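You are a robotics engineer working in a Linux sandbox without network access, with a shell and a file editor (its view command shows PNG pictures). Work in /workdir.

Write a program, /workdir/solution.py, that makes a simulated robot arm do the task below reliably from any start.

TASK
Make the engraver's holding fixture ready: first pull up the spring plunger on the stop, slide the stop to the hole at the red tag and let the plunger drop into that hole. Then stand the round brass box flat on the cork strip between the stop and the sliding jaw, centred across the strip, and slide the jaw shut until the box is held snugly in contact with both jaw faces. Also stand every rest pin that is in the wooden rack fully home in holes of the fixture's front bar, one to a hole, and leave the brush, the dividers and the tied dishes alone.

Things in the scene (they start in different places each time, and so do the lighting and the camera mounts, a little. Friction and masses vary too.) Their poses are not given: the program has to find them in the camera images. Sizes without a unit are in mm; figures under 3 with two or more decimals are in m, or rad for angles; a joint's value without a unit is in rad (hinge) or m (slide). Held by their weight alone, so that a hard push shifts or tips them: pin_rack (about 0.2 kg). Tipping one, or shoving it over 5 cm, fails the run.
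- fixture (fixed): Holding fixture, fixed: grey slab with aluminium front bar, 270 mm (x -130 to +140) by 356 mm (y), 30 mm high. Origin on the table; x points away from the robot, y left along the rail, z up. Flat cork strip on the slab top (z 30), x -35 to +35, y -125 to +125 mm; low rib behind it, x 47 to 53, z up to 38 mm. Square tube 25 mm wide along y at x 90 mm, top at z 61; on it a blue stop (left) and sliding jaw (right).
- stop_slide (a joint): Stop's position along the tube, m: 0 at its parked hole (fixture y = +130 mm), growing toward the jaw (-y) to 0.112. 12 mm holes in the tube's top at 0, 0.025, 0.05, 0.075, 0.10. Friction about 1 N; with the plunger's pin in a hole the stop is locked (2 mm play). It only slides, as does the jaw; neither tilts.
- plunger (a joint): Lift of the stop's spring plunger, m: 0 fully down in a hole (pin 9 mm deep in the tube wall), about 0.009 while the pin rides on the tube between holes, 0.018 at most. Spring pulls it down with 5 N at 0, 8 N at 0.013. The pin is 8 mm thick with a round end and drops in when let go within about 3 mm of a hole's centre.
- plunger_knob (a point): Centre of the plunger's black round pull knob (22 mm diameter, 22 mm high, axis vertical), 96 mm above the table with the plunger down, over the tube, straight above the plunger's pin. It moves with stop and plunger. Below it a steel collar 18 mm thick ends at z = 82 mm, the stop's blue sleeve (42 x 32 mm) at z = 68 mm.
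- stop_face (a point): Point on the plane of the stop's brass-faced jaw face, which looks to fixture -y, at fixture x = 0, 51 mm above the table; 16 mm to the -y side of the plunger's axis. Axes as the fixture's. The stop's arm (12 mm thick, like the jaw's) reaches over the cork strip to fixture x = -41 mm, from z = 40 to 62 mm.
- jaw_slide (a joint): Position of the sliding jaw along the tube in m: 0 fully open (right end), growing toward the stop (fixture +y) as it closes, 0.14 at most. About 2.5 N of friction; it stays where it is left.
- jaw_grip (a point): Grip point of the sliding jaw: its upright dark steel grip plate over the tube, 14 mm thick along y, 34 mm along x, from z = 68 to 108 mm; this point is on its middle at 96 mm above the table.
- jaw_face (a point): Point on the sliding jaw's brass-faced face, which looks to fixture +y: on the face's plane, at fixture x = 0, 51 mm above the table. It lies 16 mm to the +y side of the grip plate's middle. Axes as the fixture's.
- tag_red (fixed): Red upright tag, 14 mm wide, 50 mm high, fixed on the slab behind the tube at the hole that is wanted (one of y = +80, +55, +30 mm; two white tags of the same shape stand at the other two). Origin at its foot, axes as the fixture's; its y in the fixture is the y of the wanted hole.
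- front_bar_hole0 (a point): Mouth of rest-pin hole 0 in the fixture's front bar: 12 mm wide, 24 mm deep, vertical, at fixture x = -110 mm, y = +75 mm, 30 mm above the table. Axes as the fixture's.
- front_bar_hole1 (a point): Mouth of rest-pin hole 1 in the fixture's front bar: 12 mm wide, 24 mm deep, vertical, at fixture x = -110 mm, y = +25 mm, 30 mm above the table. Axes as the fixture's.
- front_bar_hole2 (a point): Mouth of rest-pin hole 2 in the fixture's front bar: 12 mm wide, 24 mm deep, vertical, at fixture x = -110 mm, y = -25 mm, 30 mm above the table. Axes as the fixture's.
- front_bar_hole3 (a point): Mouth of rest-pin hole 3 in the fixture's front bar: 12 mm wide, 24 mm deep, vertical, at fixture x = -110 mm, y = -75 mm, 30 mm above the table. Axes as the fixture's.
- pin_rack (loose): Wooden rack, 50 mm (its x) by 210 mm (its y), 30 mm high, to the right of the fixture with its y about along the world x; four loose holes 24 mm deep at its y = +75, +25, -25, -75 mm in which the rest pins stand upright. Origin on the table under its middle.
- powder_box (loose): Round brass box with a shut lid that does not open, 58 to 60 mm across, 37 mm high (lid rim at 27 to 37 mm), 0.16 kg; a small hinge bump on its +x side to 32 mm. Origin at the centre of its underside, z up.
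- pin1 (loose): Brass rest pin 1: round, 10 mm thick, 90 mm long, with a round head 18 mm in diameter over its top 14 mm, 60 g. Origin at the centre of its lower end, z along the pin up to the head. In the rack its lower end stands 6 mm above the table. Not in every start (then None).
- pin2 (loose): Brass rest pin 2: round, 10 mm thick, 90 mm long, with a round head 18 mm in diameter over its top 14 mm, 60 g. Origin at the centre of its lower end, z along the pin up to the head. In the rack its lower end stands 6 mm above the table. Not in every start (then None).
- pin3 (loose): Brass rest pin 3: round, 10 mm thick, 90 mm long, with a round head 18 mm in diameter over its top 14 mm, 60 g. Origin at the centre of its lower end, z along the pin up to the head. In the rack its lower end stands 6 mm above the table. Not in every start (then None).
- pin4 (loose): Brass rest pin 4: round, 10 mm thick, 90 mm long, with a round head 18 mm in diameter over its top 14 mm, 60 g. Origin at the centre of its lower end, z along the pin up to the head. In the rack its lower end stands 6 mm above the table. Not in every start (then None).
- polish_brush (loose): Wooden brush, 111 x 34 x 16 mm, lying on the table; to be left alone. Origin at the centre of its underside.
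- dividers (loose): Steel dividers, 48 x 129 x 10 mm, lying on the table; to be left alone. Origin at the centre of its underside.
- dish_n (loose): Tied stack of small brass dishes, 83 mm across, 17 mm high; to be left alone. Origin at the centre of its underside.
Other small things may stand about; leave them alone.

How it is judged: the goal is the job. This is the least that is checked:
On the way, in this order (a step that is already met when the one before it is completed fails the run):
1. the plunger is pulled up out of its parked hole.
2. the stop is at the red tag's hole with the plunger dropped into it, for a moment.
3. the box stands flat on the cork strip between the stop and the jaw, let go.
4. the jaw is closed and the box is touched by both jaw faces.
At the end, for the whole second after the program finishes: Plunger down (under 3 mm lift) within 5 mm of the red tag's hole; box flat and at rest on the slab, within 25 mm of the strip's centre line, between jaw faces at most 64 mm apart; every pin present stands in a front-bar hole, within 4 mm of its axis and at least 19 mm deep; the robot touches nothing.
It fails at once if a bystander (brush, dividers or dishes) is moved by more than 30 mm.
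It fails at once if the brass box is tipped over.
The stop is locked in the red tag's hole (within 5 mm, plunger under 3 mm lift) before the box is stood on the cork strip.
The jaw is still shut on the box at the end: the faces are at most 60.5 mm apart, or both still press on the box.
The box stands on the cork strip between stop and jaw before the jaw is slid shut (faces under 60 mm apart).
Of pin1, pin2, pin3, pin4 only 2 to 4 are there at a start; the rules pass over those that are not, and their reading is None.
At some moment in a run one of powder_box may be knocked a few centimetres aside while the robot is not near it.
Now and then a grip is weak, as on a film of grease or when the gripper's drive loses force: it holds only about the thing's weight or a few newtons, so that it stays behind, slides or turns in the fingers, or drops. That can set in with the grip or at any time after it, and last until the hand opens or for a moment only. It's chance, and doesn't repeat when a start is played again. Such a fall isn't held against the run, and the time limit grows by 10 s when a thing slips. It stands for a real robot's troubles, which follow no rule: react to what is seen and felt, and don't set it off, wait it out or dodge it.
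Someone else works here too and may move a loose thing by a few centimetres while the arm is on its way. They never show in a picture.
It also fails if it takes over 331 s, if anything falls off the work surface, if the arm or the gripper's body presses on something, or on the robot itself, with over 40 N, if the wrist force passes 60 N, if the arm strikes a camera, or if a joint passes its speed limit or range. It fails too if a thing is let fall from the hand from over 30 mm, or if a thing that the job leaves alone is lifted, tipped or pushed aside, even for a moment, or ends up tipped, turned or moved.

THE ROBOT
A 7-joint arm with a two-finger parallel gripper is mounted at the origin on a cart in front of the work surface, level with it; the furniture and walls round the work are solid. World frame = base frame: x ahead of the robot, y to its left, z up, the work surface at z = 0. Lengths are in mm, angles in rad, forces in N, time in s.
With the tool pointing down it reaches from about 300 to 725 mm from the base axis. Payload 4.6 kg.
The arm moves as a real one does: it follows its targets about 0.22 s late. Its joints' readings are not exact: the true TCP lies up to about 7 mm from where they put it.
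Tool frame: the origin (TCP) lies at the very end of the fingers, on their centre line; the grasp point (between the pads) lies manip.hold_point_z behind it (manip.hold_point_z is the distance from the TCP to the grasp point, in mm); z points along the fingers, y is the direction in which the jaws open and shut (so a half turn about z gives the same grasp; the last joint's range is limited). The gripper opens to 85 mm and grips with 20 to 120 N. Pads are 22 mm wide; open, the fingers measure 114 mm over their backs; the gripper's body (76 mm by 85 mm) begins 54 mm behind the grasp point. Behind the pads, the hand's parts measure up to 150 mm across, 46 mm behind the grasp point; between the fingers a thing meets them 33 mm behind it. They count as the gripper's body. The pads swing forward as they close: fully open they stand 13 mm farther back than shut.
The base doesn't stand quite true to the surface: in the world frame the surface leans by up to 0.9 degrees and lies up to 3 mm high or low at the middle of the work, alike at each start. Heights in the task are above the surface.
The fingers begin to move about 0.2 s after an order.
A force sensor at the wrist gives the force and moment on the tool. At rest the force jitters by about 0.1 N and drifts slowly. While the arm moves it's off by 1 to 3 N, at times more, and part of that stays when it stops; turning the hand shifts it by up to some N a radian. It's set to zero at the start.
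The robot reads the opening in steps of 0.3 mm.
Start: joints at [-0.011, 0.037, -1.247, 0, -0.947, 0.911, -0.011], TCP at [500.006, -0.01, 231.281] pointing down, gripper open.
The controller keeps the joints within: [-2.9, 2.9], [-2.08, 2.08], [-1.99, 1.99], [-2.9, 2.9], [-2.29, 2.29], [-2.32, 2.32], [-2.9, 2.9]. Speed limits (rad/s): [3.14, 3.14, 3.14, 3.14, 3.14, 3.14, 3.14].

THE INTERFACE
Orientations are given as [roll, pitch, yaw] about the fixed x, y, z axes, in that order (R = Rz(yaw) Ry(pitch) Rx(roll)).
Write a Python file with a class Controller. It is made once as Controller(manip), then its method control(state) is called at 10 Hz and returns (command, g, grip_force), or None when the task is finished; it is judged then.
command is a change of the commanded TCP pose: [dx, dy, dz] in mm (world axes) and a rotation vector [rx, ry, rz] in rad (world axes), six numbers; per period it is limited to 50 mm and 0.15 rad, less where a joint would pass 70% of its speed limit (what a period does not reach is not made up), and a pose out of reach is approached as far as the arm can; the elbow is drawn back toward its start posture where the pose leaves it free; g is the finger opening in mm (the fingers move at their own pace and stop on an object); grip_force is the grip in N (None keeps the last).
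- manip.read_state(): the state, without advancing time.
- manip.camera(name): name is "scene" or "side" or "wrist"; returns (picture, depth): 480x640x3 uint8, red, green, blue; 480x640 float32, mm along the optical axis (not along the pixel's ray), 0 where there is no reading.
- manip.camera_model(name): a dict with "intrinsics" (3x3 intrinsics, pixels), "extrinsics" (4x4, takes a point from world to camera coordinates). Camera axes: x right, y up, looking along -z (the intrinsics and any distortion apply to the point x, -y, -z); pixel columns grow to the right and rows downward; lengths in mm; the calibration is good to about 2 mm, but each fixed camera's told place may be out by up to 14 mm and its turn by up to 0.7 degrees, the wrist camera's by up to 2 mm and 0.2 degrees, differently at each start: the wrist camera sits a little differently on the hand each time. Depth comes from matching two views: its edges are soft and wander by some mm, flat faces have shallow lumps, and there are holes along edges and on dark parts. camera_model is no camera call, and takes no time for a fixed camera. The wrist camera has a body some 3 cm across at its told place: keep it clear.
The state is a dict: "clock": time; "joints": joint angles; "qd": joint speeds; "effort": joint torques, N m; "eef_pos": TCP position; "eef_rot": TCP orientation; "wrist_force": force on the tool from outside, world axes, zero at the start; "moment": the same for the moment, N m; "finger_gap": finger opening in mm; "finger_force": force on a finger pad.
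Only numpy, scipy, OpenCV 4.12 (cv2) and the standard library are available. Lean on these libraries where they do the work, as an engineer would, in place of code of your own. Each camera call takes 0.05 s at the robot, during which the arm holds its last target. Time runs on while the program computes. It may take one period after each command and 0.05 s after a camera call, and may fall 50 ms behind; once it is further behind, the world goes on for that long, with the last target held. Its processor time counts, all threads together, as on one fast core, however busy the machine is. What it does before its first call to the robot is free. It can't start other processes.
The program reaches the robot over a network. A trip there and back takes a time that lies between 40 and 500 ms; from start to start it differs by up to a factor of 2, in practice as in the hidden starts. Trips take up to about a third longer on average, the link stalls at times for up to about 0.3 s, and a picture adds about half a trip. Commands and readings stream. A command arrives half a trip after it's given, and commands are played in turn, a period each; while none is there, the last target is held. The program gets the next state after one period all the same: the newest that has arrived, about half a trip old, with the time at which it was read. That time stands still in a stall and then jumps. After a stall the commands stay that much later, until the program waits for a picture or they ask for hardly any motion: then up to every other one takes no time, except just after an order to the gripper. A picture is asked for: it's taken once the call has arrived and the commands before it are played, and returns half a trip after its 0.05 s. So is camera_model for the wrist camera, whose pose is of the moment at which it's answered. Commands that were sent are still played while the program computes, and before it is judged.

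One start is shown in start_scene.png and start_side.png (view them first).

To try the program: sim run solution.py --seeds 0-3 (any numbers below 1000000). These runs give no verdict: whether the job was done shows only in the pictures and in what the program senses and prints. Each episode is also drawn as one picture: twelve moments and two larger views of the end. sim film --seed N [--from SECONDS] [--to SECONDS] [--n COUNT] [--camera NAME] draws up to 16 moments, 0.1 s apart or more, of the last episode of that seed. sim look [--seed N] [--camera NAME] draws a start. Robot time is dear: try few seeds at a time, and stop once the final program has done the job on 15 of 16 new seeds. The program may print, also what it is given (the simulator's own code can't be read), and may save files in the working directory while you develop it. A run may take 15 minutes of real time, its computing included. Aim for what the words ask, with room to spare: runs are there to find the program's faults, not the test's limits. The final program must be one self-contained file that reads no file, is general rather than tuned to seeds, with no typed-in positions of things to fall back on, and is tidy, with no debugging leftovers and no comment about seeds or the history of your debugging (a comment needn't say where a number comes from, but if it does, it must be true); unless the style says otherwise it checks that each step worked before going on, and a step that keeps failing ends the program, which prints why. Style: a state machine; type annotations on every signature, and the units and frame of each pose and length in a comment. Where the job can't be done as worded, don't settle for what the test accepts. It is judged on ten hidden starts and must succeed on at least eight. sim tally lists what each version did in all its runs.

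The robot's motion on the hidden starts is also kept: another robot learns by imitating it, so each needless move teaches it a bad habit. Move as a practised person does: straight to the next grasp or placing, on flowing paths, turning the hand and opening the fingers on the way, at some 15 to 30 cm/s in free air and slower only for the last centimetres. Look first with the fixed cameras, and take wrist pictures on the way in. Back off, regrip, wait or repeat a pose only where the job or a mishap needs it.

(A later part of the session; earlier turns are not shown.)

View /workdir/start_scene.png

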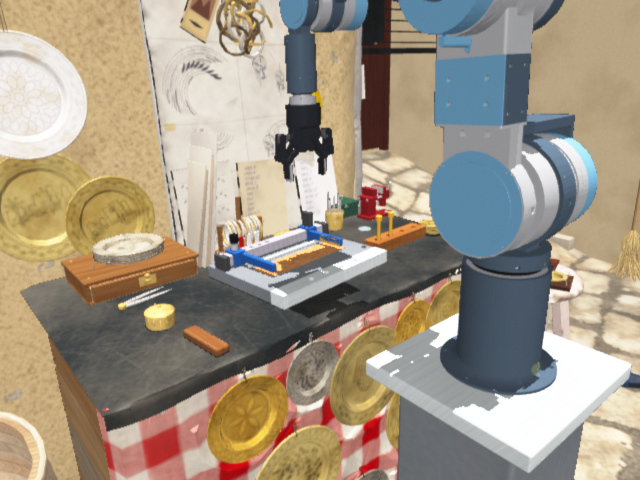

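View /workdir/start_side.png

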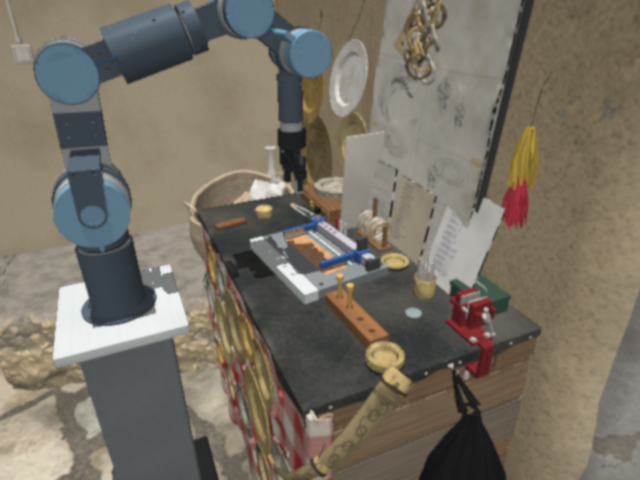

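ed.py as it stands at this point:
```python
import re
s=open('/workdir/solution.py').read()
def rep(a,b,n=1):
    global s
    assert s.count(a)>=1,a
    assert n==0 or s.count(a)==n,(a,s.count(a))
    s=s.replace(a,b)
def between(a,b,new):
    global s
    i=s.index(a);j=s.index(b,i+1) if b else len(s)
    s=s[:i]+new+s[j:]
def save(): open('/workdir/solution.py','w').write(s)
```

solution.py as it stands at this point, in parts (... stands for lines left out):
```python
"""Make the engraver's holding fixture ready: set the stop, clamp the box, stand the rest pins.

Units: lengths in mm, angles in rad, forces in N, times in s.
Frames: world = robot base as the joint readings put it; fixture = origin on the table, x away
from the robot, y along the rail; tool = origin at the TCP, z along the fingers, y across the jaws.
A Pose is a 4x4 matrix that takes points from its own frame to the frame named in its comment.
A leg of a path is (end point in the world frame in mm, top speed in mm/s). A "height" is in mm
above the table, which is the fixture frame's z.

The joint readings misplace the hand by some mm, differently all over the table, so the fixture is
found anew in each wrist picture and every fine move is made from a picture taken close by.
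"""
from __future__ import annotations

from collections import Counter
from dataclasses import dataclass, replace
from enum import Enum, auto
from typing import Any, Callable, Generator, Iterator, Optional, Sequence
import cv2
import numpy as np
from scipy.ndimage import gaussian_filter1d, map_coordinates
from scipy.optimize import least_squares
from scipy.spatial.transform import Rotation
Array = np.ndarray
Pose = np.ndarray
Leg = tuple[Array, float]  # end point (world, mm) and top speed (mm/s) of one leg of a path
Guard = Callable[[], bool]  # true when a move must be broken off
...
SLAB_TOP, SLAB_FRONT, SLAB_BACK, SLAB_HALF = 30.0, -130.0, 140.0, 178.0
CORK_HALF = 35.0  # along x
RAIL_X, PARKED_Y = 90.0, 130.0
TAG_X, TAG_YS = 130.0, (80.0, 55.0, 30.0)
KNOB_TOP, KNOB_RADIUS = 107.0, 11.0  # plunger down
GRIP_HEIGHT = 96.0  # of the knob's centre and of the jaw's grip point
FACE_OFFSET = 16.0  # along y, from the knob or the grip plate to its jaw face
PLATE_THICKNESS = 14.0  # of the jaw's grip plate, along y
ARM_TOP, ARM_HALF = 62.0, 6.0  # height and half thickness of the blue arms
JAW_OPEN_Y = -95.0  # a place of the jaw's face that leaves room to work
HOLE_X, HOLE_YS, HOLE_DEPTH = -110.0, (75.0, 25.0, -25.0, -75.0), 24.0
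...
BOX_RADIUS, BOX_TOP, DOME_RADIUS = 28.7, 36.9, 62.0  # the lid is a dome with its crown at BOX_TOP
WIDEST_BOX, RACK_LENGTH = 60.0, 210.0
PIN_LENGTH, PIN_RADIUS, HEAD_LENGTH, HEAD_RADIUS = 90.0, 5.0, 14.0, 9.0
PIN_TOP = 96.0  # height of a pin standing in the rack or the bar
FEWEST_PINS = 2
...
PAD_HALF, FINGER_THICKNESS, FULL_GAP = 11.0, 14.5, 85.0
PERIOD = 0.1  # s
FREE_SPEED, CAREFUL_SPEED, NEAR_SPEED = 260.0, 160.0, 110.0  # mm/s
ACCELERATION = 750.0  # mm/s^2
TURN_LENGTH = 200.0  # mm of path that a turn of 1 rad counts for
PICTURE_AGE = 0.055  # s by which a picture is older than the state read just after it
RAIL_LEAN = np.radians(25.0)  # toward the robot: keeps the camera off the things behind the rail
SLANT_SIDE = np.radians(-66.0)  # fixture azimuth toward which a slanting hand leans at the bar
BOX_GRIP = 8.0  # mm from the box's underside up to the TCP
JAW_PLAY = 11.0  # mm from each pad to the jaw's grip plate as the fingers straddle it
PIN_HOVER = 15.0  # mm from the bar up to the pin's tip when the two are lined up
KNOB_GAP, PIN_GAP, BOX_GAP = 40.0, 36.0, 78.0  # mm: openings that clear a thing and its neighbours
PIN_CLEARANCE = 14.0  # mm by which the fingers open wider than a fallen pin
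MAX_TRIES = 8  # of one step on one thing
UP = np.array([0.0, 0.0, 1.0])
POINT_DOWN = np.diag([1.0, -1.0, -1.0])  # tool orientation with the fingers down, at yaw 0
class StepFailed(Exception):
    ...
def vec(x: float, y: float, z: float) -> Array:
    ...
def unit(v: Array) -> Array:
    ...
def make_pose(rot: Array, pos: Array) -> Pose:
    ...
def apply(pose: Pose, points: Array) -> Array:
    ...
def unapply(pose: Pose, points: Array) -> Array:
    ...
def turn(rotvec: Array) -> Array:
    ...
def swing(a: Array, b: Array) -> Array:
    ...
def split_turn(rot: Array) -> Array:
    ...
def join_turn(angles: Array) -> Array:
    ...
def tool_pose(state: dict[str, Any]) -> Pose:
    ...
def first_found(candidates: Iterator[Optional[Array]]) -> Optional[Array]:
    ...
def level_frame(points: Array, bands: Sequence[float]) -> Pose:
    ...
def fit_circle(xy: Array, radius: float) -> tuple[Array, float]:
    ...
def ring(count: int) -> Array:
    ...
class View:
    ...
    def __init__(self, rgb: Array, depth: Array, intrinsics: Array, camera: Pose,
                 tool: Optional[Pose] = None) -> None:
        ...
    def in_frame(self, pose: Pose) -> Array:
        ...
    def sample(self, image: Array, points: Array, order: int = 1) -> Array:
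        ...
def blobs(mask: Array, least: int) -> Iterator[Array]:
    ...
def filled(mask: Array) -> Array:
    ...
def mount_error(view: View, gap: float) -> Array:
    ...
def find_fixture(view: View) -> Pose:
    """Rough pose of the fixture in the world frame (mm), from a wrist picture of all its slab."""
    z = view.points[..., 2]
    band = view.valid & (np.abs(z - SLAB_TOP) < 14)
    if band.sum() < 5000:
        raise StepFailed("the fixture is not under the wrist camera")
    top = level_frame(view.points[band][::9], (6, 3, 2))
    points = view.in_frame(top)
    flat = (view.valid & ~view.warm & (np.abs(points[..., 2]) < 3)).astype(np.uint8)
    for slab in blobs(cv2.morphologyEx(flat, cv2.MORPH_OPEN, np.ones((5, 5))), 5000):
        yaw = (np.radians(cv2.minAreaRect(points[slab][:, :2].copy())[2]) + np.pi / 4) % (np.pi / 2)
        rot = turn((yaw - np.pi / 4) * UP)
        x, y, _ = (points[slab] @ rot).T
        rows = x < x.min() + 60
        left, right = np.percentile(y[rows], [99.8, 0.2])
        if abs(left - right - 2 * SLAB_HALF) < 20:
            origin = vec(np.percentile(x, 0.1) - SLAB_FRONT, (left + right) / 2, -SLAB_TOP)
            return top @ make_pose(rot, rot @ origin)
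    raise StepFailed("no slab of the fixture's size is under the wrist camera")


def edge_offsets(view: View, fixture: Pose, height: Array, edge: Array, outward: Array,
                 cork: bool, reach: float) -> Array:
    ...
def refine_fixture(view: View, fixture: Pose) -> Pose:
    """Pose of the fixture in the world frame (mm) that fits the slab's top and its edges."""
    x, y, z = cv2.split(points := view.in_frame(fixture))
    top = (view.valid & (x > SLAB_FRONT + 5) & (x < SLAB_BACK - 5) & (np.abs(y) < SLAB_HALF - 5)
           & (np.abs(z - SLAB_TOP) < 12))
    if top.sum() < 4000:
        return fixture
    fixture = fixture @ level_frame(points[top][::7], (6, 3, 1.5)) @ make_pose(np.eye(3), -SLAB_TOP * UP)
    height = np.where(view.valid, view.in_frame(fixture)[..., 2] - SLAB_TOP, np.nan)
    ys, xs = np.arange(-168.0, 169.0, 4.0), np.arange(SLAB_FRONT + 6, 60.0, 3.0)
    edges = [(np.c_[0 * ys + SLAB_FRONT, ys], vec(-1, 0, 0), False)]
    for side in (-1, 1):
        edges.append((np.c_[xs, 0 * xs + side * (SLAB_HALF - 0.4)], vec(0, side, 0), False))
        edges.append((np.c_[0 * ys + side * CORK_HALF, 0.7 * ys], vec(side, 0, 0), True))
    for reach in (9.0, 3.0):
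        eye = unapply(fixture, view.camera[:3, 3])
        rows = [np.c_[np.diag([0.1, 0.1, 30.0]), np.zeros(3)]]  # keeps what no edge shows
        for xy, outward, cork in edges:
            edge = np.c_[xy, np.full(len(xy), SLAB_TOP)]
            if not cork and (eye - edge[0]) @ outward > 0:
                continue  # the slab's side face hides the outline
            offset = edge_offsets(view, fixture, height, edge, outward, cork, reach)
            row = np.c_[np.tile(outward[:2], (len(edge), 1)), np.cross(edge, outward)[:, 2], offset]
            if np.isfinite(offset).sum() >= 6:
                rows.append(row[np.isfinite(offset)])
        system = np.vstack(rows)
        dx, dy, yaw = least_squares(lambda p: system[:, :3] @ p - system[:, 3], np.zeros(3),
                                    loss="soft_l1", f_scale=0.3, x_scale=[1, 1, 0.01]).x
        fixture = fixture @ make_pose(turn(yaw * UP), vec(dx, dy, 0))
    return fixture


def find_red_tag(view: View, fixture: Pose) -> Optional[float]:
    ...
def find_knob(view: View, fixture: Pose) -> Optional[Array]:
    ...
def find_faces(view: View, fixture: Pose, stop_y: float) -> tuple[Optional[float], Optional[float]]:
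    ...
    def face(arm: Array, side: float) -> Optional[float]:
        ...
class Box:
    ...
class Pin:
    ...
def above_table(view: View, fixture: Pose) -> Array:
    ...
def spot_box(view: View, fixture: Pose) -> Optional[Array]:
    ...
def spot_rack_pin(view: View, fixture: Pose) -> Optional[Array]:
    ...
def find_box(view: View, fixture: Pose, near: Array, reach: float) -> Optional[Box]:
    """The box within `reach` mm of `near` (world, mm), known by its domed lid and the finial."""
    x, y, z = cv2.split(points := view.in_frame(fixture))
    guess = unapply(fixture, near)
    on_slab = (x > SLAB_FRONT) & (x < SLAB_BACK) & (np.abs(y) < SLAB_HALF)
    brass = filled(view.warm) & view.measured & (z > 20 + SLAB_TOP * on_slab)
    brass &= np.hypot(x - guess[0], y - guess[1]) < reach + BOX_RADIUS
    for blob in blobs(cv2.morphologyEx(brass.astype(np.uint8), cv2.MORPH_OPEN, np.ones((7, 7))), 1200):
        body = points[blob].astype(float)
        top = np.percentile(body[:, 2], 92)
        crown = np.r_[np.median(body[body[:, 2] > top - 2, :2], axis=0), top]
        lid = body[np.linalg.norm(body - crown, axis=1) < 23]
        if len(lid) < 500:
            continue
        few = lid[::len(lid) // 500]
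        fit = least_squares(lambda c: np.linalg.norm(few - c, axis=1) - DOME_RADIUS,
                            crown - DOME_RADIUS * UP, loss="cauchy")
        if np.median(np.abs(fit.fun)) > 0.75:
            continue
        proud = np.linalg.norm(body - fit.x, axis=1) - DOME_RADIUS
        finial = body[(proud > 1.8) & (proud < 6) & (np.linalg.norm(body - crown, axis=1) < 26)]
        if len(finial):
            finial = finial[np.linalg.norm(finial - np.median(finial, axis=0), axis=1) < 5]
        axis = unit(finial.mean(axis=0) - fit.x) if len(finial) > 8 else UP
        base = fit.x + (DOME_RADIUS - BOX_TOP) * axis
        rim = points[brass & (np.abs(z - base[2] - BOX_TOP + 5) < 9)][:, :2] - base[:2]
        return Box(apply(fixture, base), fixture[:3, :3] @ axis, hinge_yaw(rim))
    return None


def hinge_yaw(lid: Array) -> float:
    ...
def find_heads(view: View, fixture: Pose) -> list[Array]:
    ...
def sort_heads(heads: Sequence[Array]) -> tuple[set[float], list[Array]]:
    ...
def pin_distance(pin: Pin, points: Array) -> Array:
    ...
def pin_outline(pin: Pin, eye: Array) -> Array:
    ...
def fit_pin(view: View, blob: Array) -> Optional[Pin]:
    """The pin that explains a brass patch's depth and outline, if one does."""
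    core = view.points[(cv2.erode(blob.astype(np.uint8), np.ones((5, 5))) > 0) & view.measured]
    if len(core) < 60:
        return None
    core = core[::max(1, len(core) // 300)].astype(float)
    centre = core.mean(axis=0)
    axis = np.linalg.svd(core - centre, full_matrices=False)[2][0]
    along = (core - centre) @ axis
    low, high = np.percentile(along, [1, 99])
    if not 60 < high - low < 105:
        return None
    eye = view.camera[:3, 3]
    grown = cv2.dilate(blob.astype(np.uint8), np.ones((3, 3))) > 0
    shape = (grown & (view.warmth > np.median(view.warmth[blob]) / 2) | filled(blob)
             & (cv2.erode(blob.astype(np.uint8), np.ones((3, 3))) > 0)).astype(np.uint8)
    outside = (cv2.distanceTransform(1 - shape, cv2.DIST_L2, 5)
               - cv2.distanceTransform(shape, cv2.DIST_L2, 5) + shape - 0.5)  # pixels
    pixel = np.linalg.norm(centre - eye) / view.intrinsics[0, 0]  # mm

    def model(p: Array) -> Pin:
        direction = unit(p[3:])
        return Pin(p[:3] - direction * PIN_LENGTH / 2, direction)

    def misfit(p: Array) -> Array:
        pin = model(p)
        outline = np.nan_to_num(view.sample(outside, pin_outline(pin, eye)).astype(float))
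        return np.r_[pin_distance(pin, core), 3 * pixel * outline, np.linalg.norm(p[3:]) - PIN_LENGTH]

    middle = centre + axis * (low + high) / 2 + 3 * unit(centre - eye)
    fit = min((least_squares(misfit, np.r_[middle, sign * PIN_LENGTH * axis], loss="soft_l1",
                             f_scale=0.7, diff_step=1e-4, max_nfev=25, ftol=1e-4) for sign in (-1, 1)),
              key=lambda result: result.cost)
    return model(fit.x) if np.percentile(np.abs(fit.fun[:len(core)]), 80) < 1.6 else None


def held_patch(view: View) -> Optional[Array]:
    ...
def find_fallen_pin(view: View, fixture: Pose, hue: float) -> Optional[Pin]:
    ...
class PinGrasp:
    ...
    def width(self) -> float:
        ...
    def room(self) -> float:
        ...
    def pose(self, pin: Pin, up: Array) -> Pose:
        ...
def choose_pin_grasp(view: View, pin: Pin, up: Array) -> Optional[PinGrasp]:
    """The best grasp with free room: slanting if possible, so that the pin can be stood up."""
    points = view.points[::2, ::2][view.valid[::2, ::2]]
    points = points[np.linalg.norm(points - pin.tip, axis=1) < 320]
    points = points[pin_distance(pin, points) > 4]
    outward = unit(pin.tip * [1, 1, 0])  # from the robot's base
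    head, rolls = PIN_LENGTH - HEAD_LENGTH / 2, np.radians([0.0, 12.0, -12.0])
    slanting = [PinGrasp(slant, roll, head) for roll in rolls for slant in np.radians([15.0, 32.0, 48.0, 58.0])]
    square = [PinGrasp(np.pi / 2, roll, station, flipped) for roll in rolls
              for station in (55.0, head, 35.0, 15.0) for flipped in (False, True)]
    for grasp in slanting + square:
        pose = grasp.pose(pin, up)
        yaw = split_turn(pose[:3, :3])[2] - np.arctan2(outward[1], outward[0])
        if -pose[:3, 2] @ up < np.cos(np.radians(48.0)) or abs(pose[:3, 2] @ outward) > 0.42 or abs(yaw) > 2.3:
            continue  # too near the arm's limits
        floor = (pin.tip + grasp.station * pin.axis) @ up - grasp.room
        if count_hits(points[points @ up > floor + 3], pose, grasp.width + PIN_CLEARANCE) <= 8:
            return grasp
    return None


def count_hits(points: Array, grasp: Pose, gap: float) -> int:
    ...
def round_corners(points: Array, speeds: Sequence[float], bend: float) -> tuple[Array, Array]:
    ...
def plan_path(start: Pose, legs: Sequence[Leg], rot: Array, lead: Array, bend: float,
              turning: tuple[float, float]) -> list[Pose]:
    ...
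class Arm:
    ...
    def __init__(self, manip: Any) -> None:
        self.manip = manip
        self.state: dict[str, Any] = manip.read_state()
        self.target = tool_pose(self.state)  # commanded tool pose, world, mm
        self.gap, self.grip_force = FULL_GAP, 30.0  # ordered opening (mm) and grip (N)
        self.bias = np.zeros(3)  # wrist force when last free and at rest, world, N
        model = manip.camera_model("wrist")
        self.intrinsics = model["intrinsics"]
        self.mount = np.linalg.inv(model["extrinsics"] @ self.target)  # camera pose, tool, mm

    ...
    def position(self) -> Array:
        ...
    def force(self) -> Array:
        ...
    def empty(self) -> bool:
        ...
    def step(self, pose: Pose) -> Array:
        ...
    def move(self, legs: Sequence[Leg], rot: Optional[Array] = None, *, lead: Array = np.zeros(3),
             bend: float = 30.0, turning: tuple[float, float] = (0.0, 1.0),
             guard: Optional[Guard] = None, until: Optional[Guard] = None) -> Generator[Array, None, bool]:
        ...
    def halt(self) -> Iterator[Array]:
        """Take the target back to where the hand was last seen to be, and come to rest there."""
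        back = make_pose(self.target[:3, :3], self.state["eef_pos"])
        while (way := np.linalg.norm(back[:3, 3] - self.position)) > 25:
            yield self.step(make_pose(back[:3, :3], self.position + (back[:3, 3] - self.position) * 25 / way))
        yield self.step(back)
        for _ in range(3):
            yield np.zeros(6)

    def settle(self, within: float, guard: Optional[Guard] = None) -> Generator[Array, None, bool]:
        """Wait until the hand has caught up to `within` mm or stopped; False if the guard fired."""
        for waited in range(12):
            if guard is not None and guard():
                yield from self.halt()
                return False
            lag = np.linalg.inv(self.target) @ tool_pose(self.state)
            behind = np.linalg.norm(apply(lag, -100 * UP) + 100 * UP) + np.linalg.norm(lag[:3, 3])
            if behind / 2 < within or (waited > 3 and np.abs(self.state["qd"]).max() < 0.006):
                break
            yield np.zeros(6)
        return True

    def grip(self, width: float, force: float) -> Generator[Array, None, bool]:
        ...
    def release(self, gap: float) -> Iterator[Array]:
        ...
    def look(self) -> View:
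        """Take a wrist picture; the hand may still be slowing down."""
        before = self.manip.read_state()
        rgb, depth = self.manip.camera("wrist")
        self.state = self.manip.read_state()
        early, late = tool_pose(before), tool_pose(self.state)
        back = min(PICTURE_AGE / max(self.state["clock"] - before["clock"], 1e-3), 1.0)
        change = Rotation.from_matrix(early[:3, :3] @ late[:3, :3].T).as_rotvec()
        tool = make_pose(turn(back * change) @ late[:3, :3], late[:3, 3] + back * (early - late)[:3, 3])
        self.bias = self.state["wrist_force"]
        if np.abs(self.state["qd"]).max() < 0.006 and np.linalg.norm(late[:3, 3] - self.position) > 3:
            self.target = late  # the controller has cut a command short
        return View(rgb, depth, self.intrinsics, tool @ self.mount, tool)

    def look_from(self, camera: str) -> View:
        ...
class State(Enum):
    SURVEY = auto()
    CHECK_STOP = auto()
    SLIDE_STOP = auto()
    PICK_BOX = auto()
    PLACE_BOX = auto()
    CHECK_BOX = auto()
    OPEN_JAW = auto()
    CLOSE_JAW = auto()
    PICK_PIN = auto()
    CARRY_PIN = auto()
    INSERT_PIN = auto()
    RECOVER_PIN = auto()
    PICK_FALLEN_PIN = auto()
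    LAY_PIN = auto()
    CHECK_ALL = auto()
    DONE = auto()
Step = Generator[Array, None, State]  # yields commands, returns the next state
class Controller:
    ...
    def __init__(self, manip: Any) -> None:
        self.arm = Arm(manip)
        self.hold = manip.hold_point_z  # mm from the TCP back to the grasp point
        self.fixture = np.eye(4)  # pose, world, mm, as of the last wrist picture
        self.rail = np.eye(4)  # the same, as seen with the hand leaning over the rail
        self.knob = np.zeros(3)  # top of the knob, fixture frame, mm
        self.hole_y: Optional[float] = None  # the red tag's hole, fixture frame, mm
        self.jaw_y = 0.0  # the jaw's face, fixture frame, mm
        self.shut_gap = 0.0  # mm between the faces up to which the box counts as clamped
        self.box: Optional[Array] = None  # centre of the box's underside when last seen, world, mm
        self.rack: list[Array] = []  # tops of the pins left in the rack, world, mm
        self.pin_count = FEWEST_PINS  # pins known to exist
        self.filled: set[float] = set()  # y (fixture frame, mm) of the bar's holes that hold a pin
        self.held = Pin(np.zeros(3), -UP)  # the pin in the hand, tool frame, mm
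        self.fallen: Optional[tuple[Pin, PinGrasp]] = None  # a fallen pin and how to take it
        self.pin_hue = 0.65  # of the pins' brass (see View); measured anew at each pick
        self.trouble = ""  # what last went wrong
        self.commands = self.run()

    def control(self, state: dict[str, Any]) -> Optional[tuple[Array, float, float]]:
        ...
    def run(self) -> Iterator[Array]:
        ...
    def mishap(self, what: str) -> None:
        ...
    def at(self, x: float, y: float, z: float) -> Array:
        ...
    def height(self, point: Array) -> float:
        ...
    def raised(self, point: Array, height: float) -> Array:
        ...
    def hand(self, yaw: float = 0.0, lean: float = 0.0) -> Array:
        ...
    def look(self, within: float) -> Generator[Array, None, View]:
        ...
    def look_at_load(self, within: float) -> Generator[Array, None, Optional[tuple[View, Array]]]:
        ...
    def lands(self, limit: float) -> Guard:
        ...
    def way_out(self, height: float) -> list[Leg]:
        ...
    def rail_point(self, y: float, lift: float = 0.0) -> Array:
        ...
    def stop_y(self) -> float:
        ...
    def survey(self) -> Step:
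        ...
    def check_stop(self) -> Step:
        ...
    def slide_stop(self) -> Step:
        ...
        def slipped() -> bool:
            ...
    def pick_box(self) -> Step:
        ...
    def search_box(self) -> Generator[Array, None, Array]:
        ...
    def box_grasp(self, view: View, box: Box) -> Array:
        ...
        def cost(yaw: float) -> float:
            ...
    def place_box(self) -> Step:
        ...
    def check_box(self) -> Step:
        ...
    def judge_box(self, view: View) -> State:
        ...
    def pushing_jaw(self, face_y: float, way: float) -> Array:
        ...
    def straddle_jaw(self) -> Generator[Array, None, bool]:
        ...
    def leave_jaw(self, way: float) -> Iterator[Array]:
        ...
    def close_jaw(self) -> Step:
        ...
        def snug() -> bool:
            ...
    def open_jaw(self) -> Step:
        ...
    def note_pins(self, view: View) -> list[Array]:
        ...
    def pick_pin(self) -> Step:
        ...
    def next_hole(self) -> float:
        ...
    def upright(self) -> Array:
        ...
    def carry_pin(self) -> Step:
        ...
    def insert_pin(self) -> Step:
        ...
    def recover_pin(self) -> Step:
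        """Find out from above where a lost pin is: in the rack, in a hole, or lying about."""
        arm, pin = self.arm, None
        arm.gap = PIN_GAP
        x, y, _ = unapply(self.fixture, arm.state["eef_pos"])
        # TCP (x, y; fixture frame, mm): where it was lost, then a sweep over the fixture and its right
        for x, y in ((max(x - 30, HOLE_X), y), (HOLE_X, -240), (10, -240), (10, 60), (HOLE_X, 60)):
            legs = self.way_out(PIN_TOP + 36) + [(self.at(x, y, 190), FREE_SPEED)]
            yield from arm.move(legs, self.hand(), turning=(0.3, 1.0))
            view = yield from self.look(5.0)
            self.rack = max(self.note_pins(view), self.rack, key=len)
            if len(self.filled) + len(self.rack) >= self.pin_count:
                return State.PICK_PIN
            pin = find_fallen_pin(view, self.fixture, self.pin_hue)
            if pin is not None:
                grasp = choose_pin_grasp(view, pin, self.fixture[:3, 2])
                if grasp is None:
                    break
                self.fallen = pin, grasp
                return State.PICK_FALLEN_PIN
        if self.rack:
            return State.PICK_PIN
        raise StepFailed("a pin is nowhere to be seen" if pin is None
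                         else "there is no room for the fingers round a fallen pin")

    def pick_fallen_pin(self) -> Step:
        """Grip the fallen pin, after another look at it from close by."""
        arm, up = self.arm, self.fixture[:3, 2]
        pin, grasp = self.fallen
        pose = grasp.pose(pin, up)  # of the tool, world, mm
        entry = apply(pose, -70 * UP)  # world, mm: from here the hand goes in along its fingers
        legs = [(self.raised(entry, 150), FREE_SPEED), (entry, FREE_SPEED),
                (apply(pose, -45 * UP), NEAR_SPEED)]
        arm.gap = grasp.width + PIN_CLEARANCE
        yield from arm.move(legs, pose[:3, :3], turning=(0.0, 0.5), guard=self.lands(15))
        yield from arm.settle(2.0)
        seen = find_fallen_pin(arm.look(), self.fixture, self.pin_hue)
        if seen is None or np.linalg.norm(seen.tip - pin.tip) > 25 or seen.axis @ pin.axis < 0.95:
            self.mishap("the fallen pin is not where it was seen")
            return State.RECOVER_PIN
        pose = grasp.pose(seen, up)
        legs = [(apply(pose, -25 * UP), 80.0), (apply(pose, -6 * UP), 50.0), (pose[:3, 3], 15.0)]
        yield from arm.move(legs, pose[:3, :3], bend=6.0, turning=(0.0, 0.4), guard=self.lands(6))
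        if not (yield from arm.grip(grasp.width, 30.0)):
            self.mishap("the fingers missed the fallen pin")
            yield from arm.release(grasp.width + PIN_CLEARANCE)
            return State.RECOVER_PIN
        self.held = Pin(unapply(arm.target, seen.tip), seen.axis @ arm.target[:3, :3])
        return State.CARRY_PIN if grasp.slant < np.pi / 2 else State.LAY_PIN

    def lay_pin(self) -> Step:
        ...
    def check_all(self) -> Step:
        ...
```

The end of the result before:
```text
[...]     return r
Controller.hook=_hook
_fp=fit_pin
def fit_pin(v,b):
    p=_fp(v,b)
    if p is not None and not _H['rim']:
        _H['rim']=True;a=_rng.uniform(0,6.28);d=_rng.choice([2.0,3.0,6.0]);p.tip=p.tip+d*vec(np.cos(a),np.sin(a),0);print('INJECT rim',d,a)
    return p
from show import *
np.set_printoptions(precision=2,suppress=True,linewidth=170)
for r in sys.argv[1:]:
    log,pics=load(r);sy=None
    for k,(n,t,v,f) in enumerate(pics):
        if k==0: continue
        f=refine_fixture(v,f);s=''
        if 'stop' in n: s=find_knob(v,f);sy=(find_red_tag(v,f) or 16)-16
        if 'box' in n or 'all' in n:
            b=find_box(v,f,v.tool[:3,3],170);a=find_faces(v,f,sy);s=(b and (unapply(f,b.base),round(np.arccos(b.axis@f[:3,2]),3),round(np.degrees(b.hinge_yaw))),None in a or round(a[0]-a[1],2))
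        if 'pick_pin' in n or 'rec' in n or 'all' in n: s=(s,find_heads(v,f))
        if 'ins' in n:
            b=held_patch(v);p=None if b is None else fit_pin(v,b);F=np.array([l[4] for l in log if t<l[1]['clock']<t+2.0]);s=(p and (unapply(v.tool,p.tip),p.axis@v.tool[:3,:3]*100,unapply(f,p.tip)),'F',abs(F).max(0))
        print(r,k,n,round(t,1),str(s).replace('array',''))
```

```bash
cd /workdir && cat > e6.py <<'EOF'
from ed import *
rep('''so the fixture is
found anew in each wrist picture and every fine move is made from a picture taken close by.''','''so the fixture is
found again as the hand goes along, and every fine move is made from a picture taken close by.''')
rep('''        yaw = (np.radians(cv2.minAreaRect(points[slab][:, :2].copy())[2]) + np.pi / 4) % (np.pi / 2)
        rot = turn((yaw - np.pi / 4) * UP)
''','''        side = np.radians(cv2.minAreaRect(points[slab][:, :2].copy())[2])  # direction of any side
        rot = turn(((side + np.pi / 4) % (np.pi / 2) - np.pi / 4) * UP)
''')
rep('''    grown = cv2.dilate(blob.astype(np.uint8), np.ones((3, 3))) > 0
    shape = (grown & (view.warmth > np.median(view.warmth[blob]) / 2) | filled(blob)
             & (cv2.erode(blob.astype(np.uint8), np.ones((3, 3))) > 0)).astype(np.uint8)
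''','''    grown = cv2.dilate(blob.astype(np.uint8), np.ones((3, 3))) > 0
    shrunk = cv2.erode(blob.astype(np.uint8), np.ones((3, 3))) > 0
    half_warm = view.warmth > np.median(view.warmth[blob]) / 2  # puts the outline mid-blur
    shape = ((grown & half_warm) | shrunk).astype(np.uint8)
''')
rep('''    slanting = [PinGrasp(slant, roll, head) for roll in rolls for slant in np.radians([15.0, 32.0, 48.0, 58.0])]
''','''    slanting = [PinGrasp(slant, roll, head) for roll in rolls
                for slant in np.radians([15.0, 32.0, 48.0, 58.0])]
''')
rep('''        pose = grasp.pose(pin, up)
        yaw = split_turn(pose[:3, :3])[2] - np.arctan2(outward[1], outward[0])
        if -pose[:3, 2] @ up < np.cos(np.radians(48.0)) or abs(pose[:3, 2] @ outward) > 0.42 or abs(yaw) > 2.3:
            continue  # too near the arm's limits
        floor = (pin.tip + grasp.station * pin.axis) @ up - grasp.room
''','''        pose = grasp.pose(pin, up)  # of the tool, world, mm
        fingers = pose[:3, 2]
        yaw = split_turn(pose[:3, :3])[2] - np.arctan2(outward[1], outward[0])
        if -fingers @ up < np.cos(np.radians(48.0)) or abs(fingers @ outward) > 0.42 or abs(yaw) > 2.3:
            continue  # too near the arm's limits
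        floor = (pin.tip + grasp.station * pin.axis) @ up - grasp.room  # world, mm along up
''')
rep('''self.state["eef_pos"])
        while (way''','''self.state["eef_pos"])  # world, mm
        while (way''')
rep('''tool_pose(self.state)
            behind = np.linalg.norm(apply(lag, -100 * UP) + 100 * UP) + np.linalg.norm(lag[:3, 3])
            if behind / 2 < within''','''tool_pose(self.state)  # tool in the target's frame, mm
            points = np.outer([0.0, -100.0], UP)  # tool frame, mm: the TCP and the wrist camera's level
            behind = np.linalg.norm(apply(lag, points) - points, axis=1).mean()  # mm
            if behind < within''')
rep('''tool_pose(before), tool_pose(self.state)
''','''tool_pose(before), tool_pose(self.state)  # world, mm; the picture lies between
''')
rep('''        eye = unapply(fixture, view.camera[:3, 3])
''','''        eye = unapply(fixture, view.camera[:3, 3])  # the camera, fixture frame, mm
''')
rep('''    eye = view.camera[:3, 3]
''','''    eye = view.camera[:3, 3]  # world, mm
''')
rep('''(6, 3, 2))
''','''(6, 3, 2))  # of the slab's top, world, mm
''')
rep('''    guess = unapply(fixture, near)
''','''    guess = unapply(fixture, near)  # fixture frame, mm, as are all the points below
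''')
rep('''        x, y, _ = unapply(self.fixture, arm.state["eef_pos"])
''','''        x, y, _ = unapply(self.fixture, arm.state["eef_pos"])  # fixture frame, mm
''')
rep('''        pose = grasp.pose(seen, up)
''','''        pose = grasp.pose(seen, up)  # of the tool, world, mm
''')
rep("as of the last wrist picture","as of the last look")
rep('''A leg of a path is''','''The helpers that read a picture work in mm in the frame of the pose that they are given.
A leg of a path is''')
save()
EOF
python3 e6.py && python3 -c "import solution" && awk '{print length}' solution.py | sort -n | tail -3 && sim run solution.py --seeds 106,111,200,201
```

```text
109
110
110
seed 106: ran (50.39 s, 0.57 s of it while the program computed)
  peaks (forces smoothed over 0.04 s; joint_speed as a share of its limit): {'wrist_N': 22.77, 'joint_speed': 0.42}
  printed:
    15.1 s: the box slipped out of the fingers
    Done: stop locked, box clamped, 2 pins home.
seed 111: ran (54.28 s, 0.38 s of it while the program computed)
  peaks (forces smoothed over 0.04 s; joint_speed as a share of its limit): {'wrist_N': 24.16, 'joint_speed': 0.36}; upsets: ['powder_box knocked at 25.3 s']
  printed:
    Done: stop locked, box clamped, 3 pins home.
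seed 200: ran (56.88 s, 0.58 s of it while the program computed)
  peaks (forces smoothed over 0.04 s; joint_speed as a share of its limit): {'wrist_N': 23.43, 'joint_speed': 0.34}
  printed:
    12.4 s: the box slipped out of the fingers
    Done: stop locked, box clamped, 3 pins home.
seed 201: ran (54.79 s, 0.39 s of it while the program computed)
  peaks (forces smoothed over 0.04 s; joint_speed as a share of its limit): {'wrist_N': 23.64, 'joint_speed': 0.35}; upsets: ['powder_box knocked at 44.0 s']
  printed:
    Done: stop locked, box clamped, 3 pins home.
seed 106 drawn, picture: /workdir/pics/film_33_106.png
seed 111 drawn, picture: /workdir/pics/film_33_111.png
seed 200 drawn, picture: /workdir/pics/film_33_200.png
seed 201 drawn, picture: /workdir/pics/film_33_201.png
4 run
```

View /workdir/pics/film_33_106.png

View /workdir/pics/film_33_201.png

View /workdir/pics/film_33_111.png

View /workdir/pics/film_33_200.png

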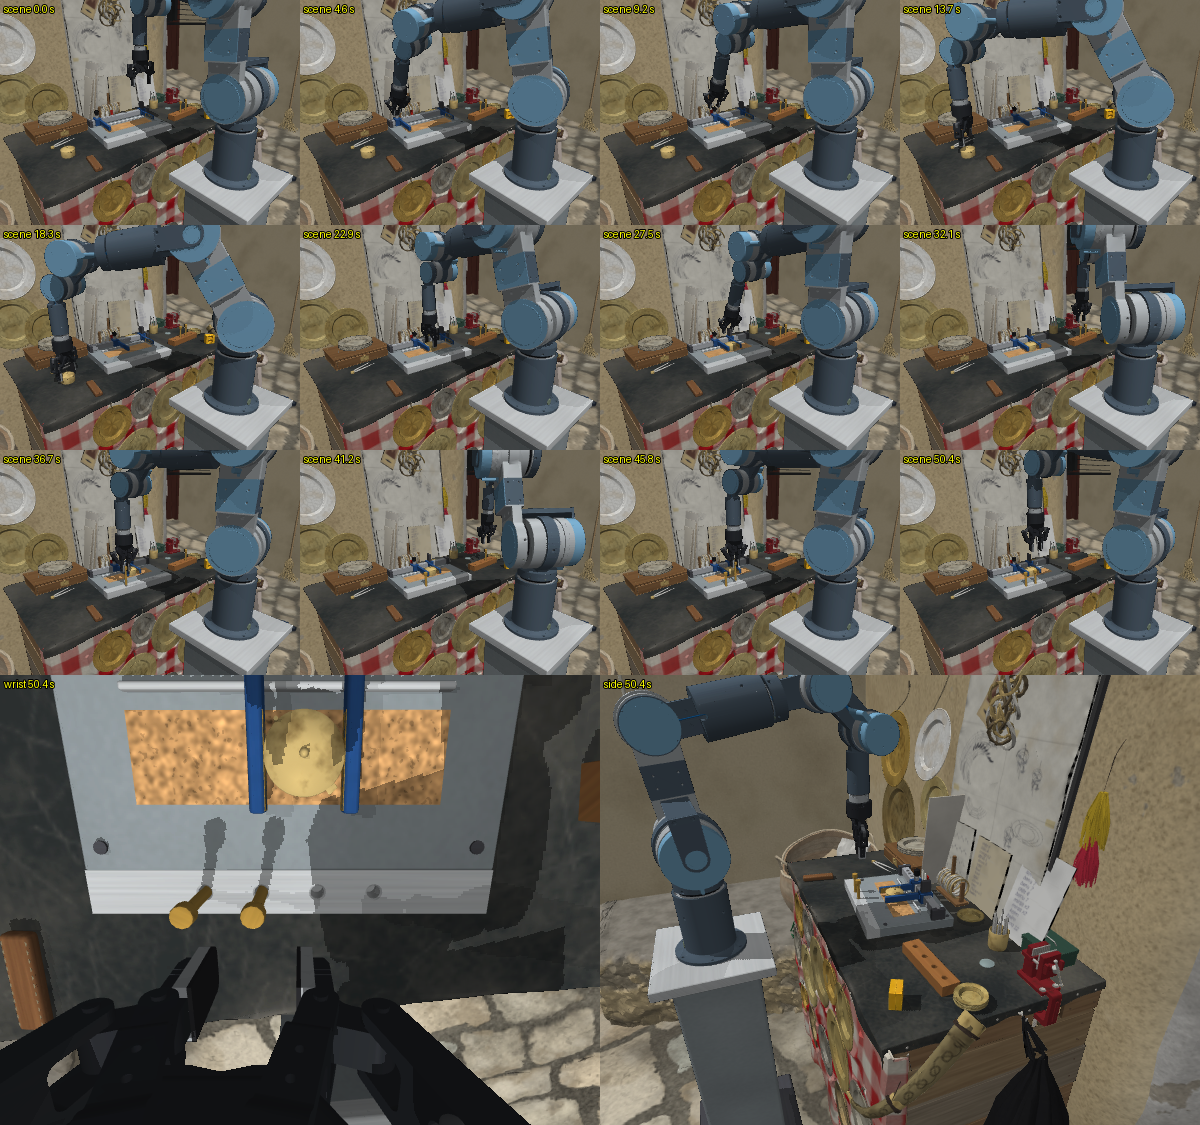

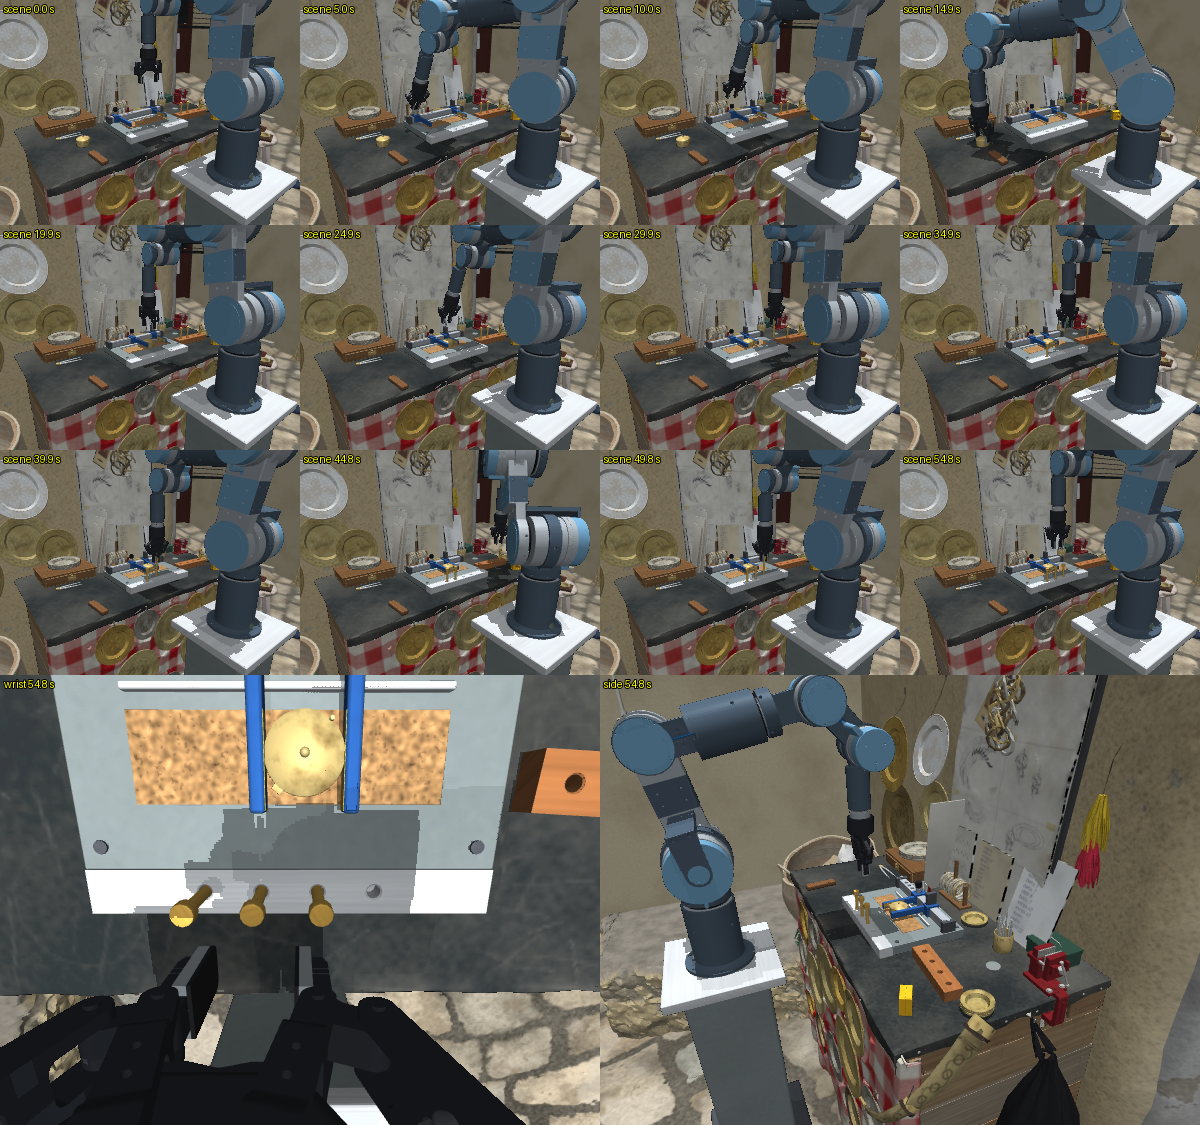

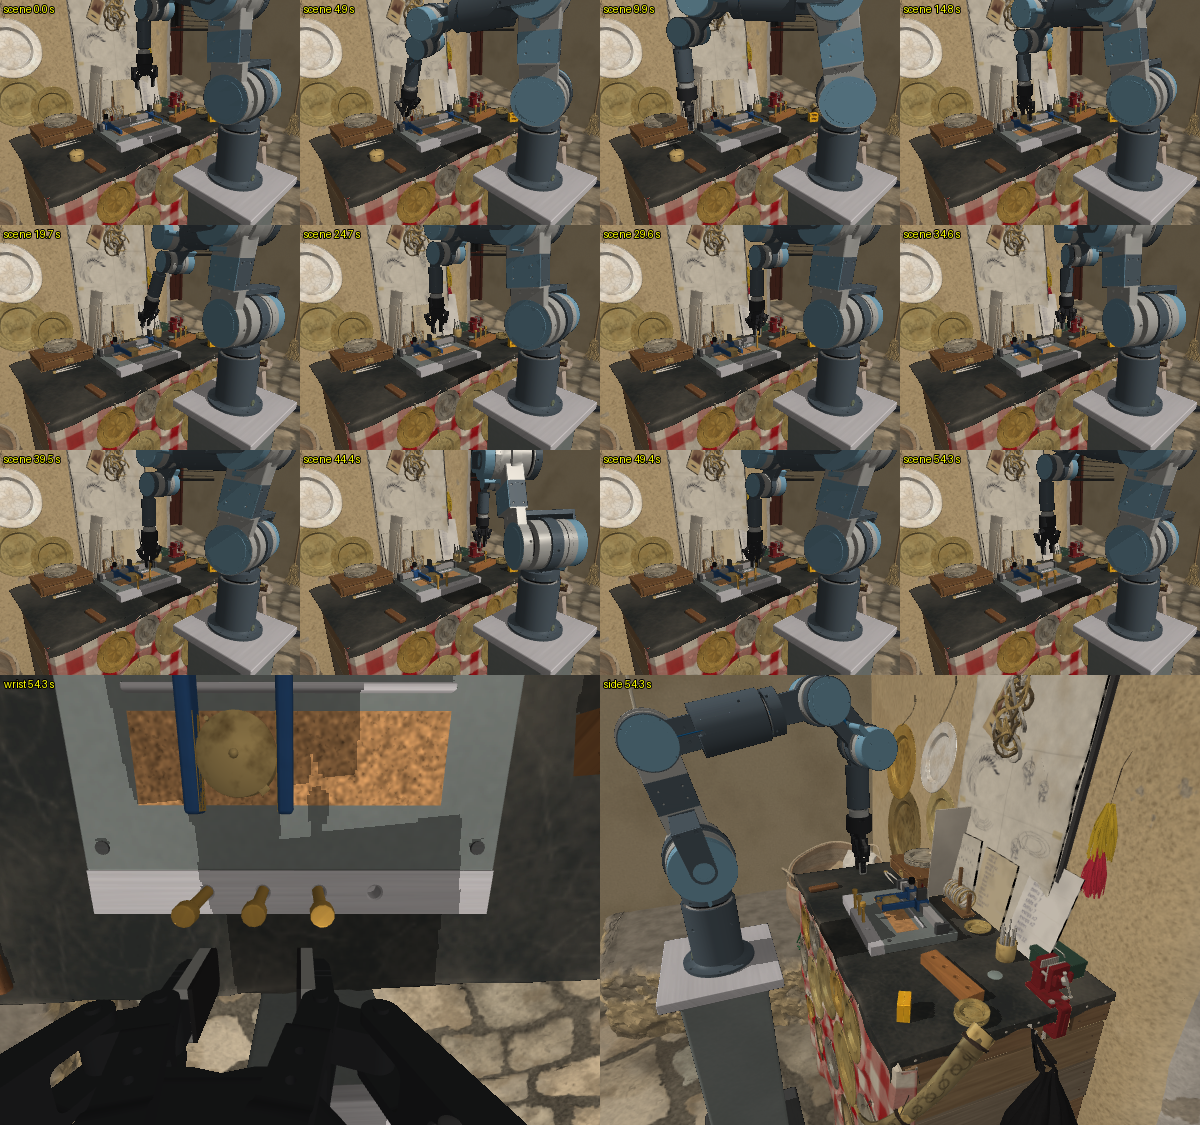

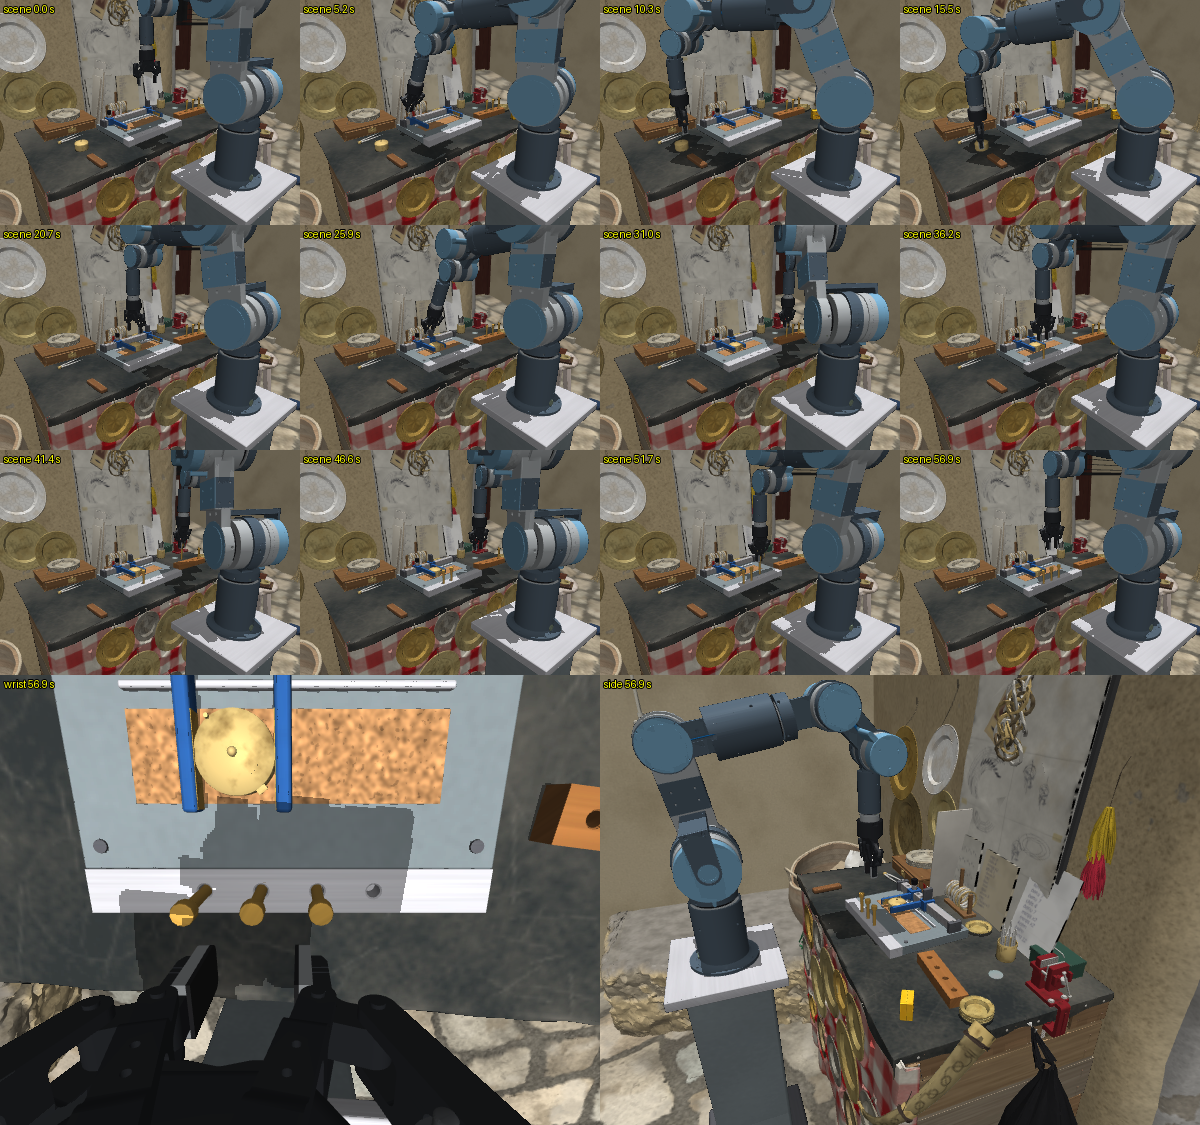

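```bash
cd /workdir && sim film --seed 106 --from 13.4 --to 15.6 --n 12 --camera wrist; sim film --seed 200 --from 10.8 --to 13.0 --n 12 --camera wrist; sim tally | tail -2
```

```text
picture: /workdir/pics/part_1_106.png
picture: /workdir/pics/part_2_200.png
version 8, dev.py: 4 runs, on seeds 16-19; peak wrist force 22 N, highest fall 2 mm, largest shift of a thing to be left alone 0 mm
version 9, solution.py as it stands: 4 runs, on seeds 106,111,200-201; peak wrist force 24 N, highest fall 1 mm, largest shift of a thing to be left alone 0 mm
```

View /workdir/pics/part_1_106.png

View /workdir/pics/part_2_200.png

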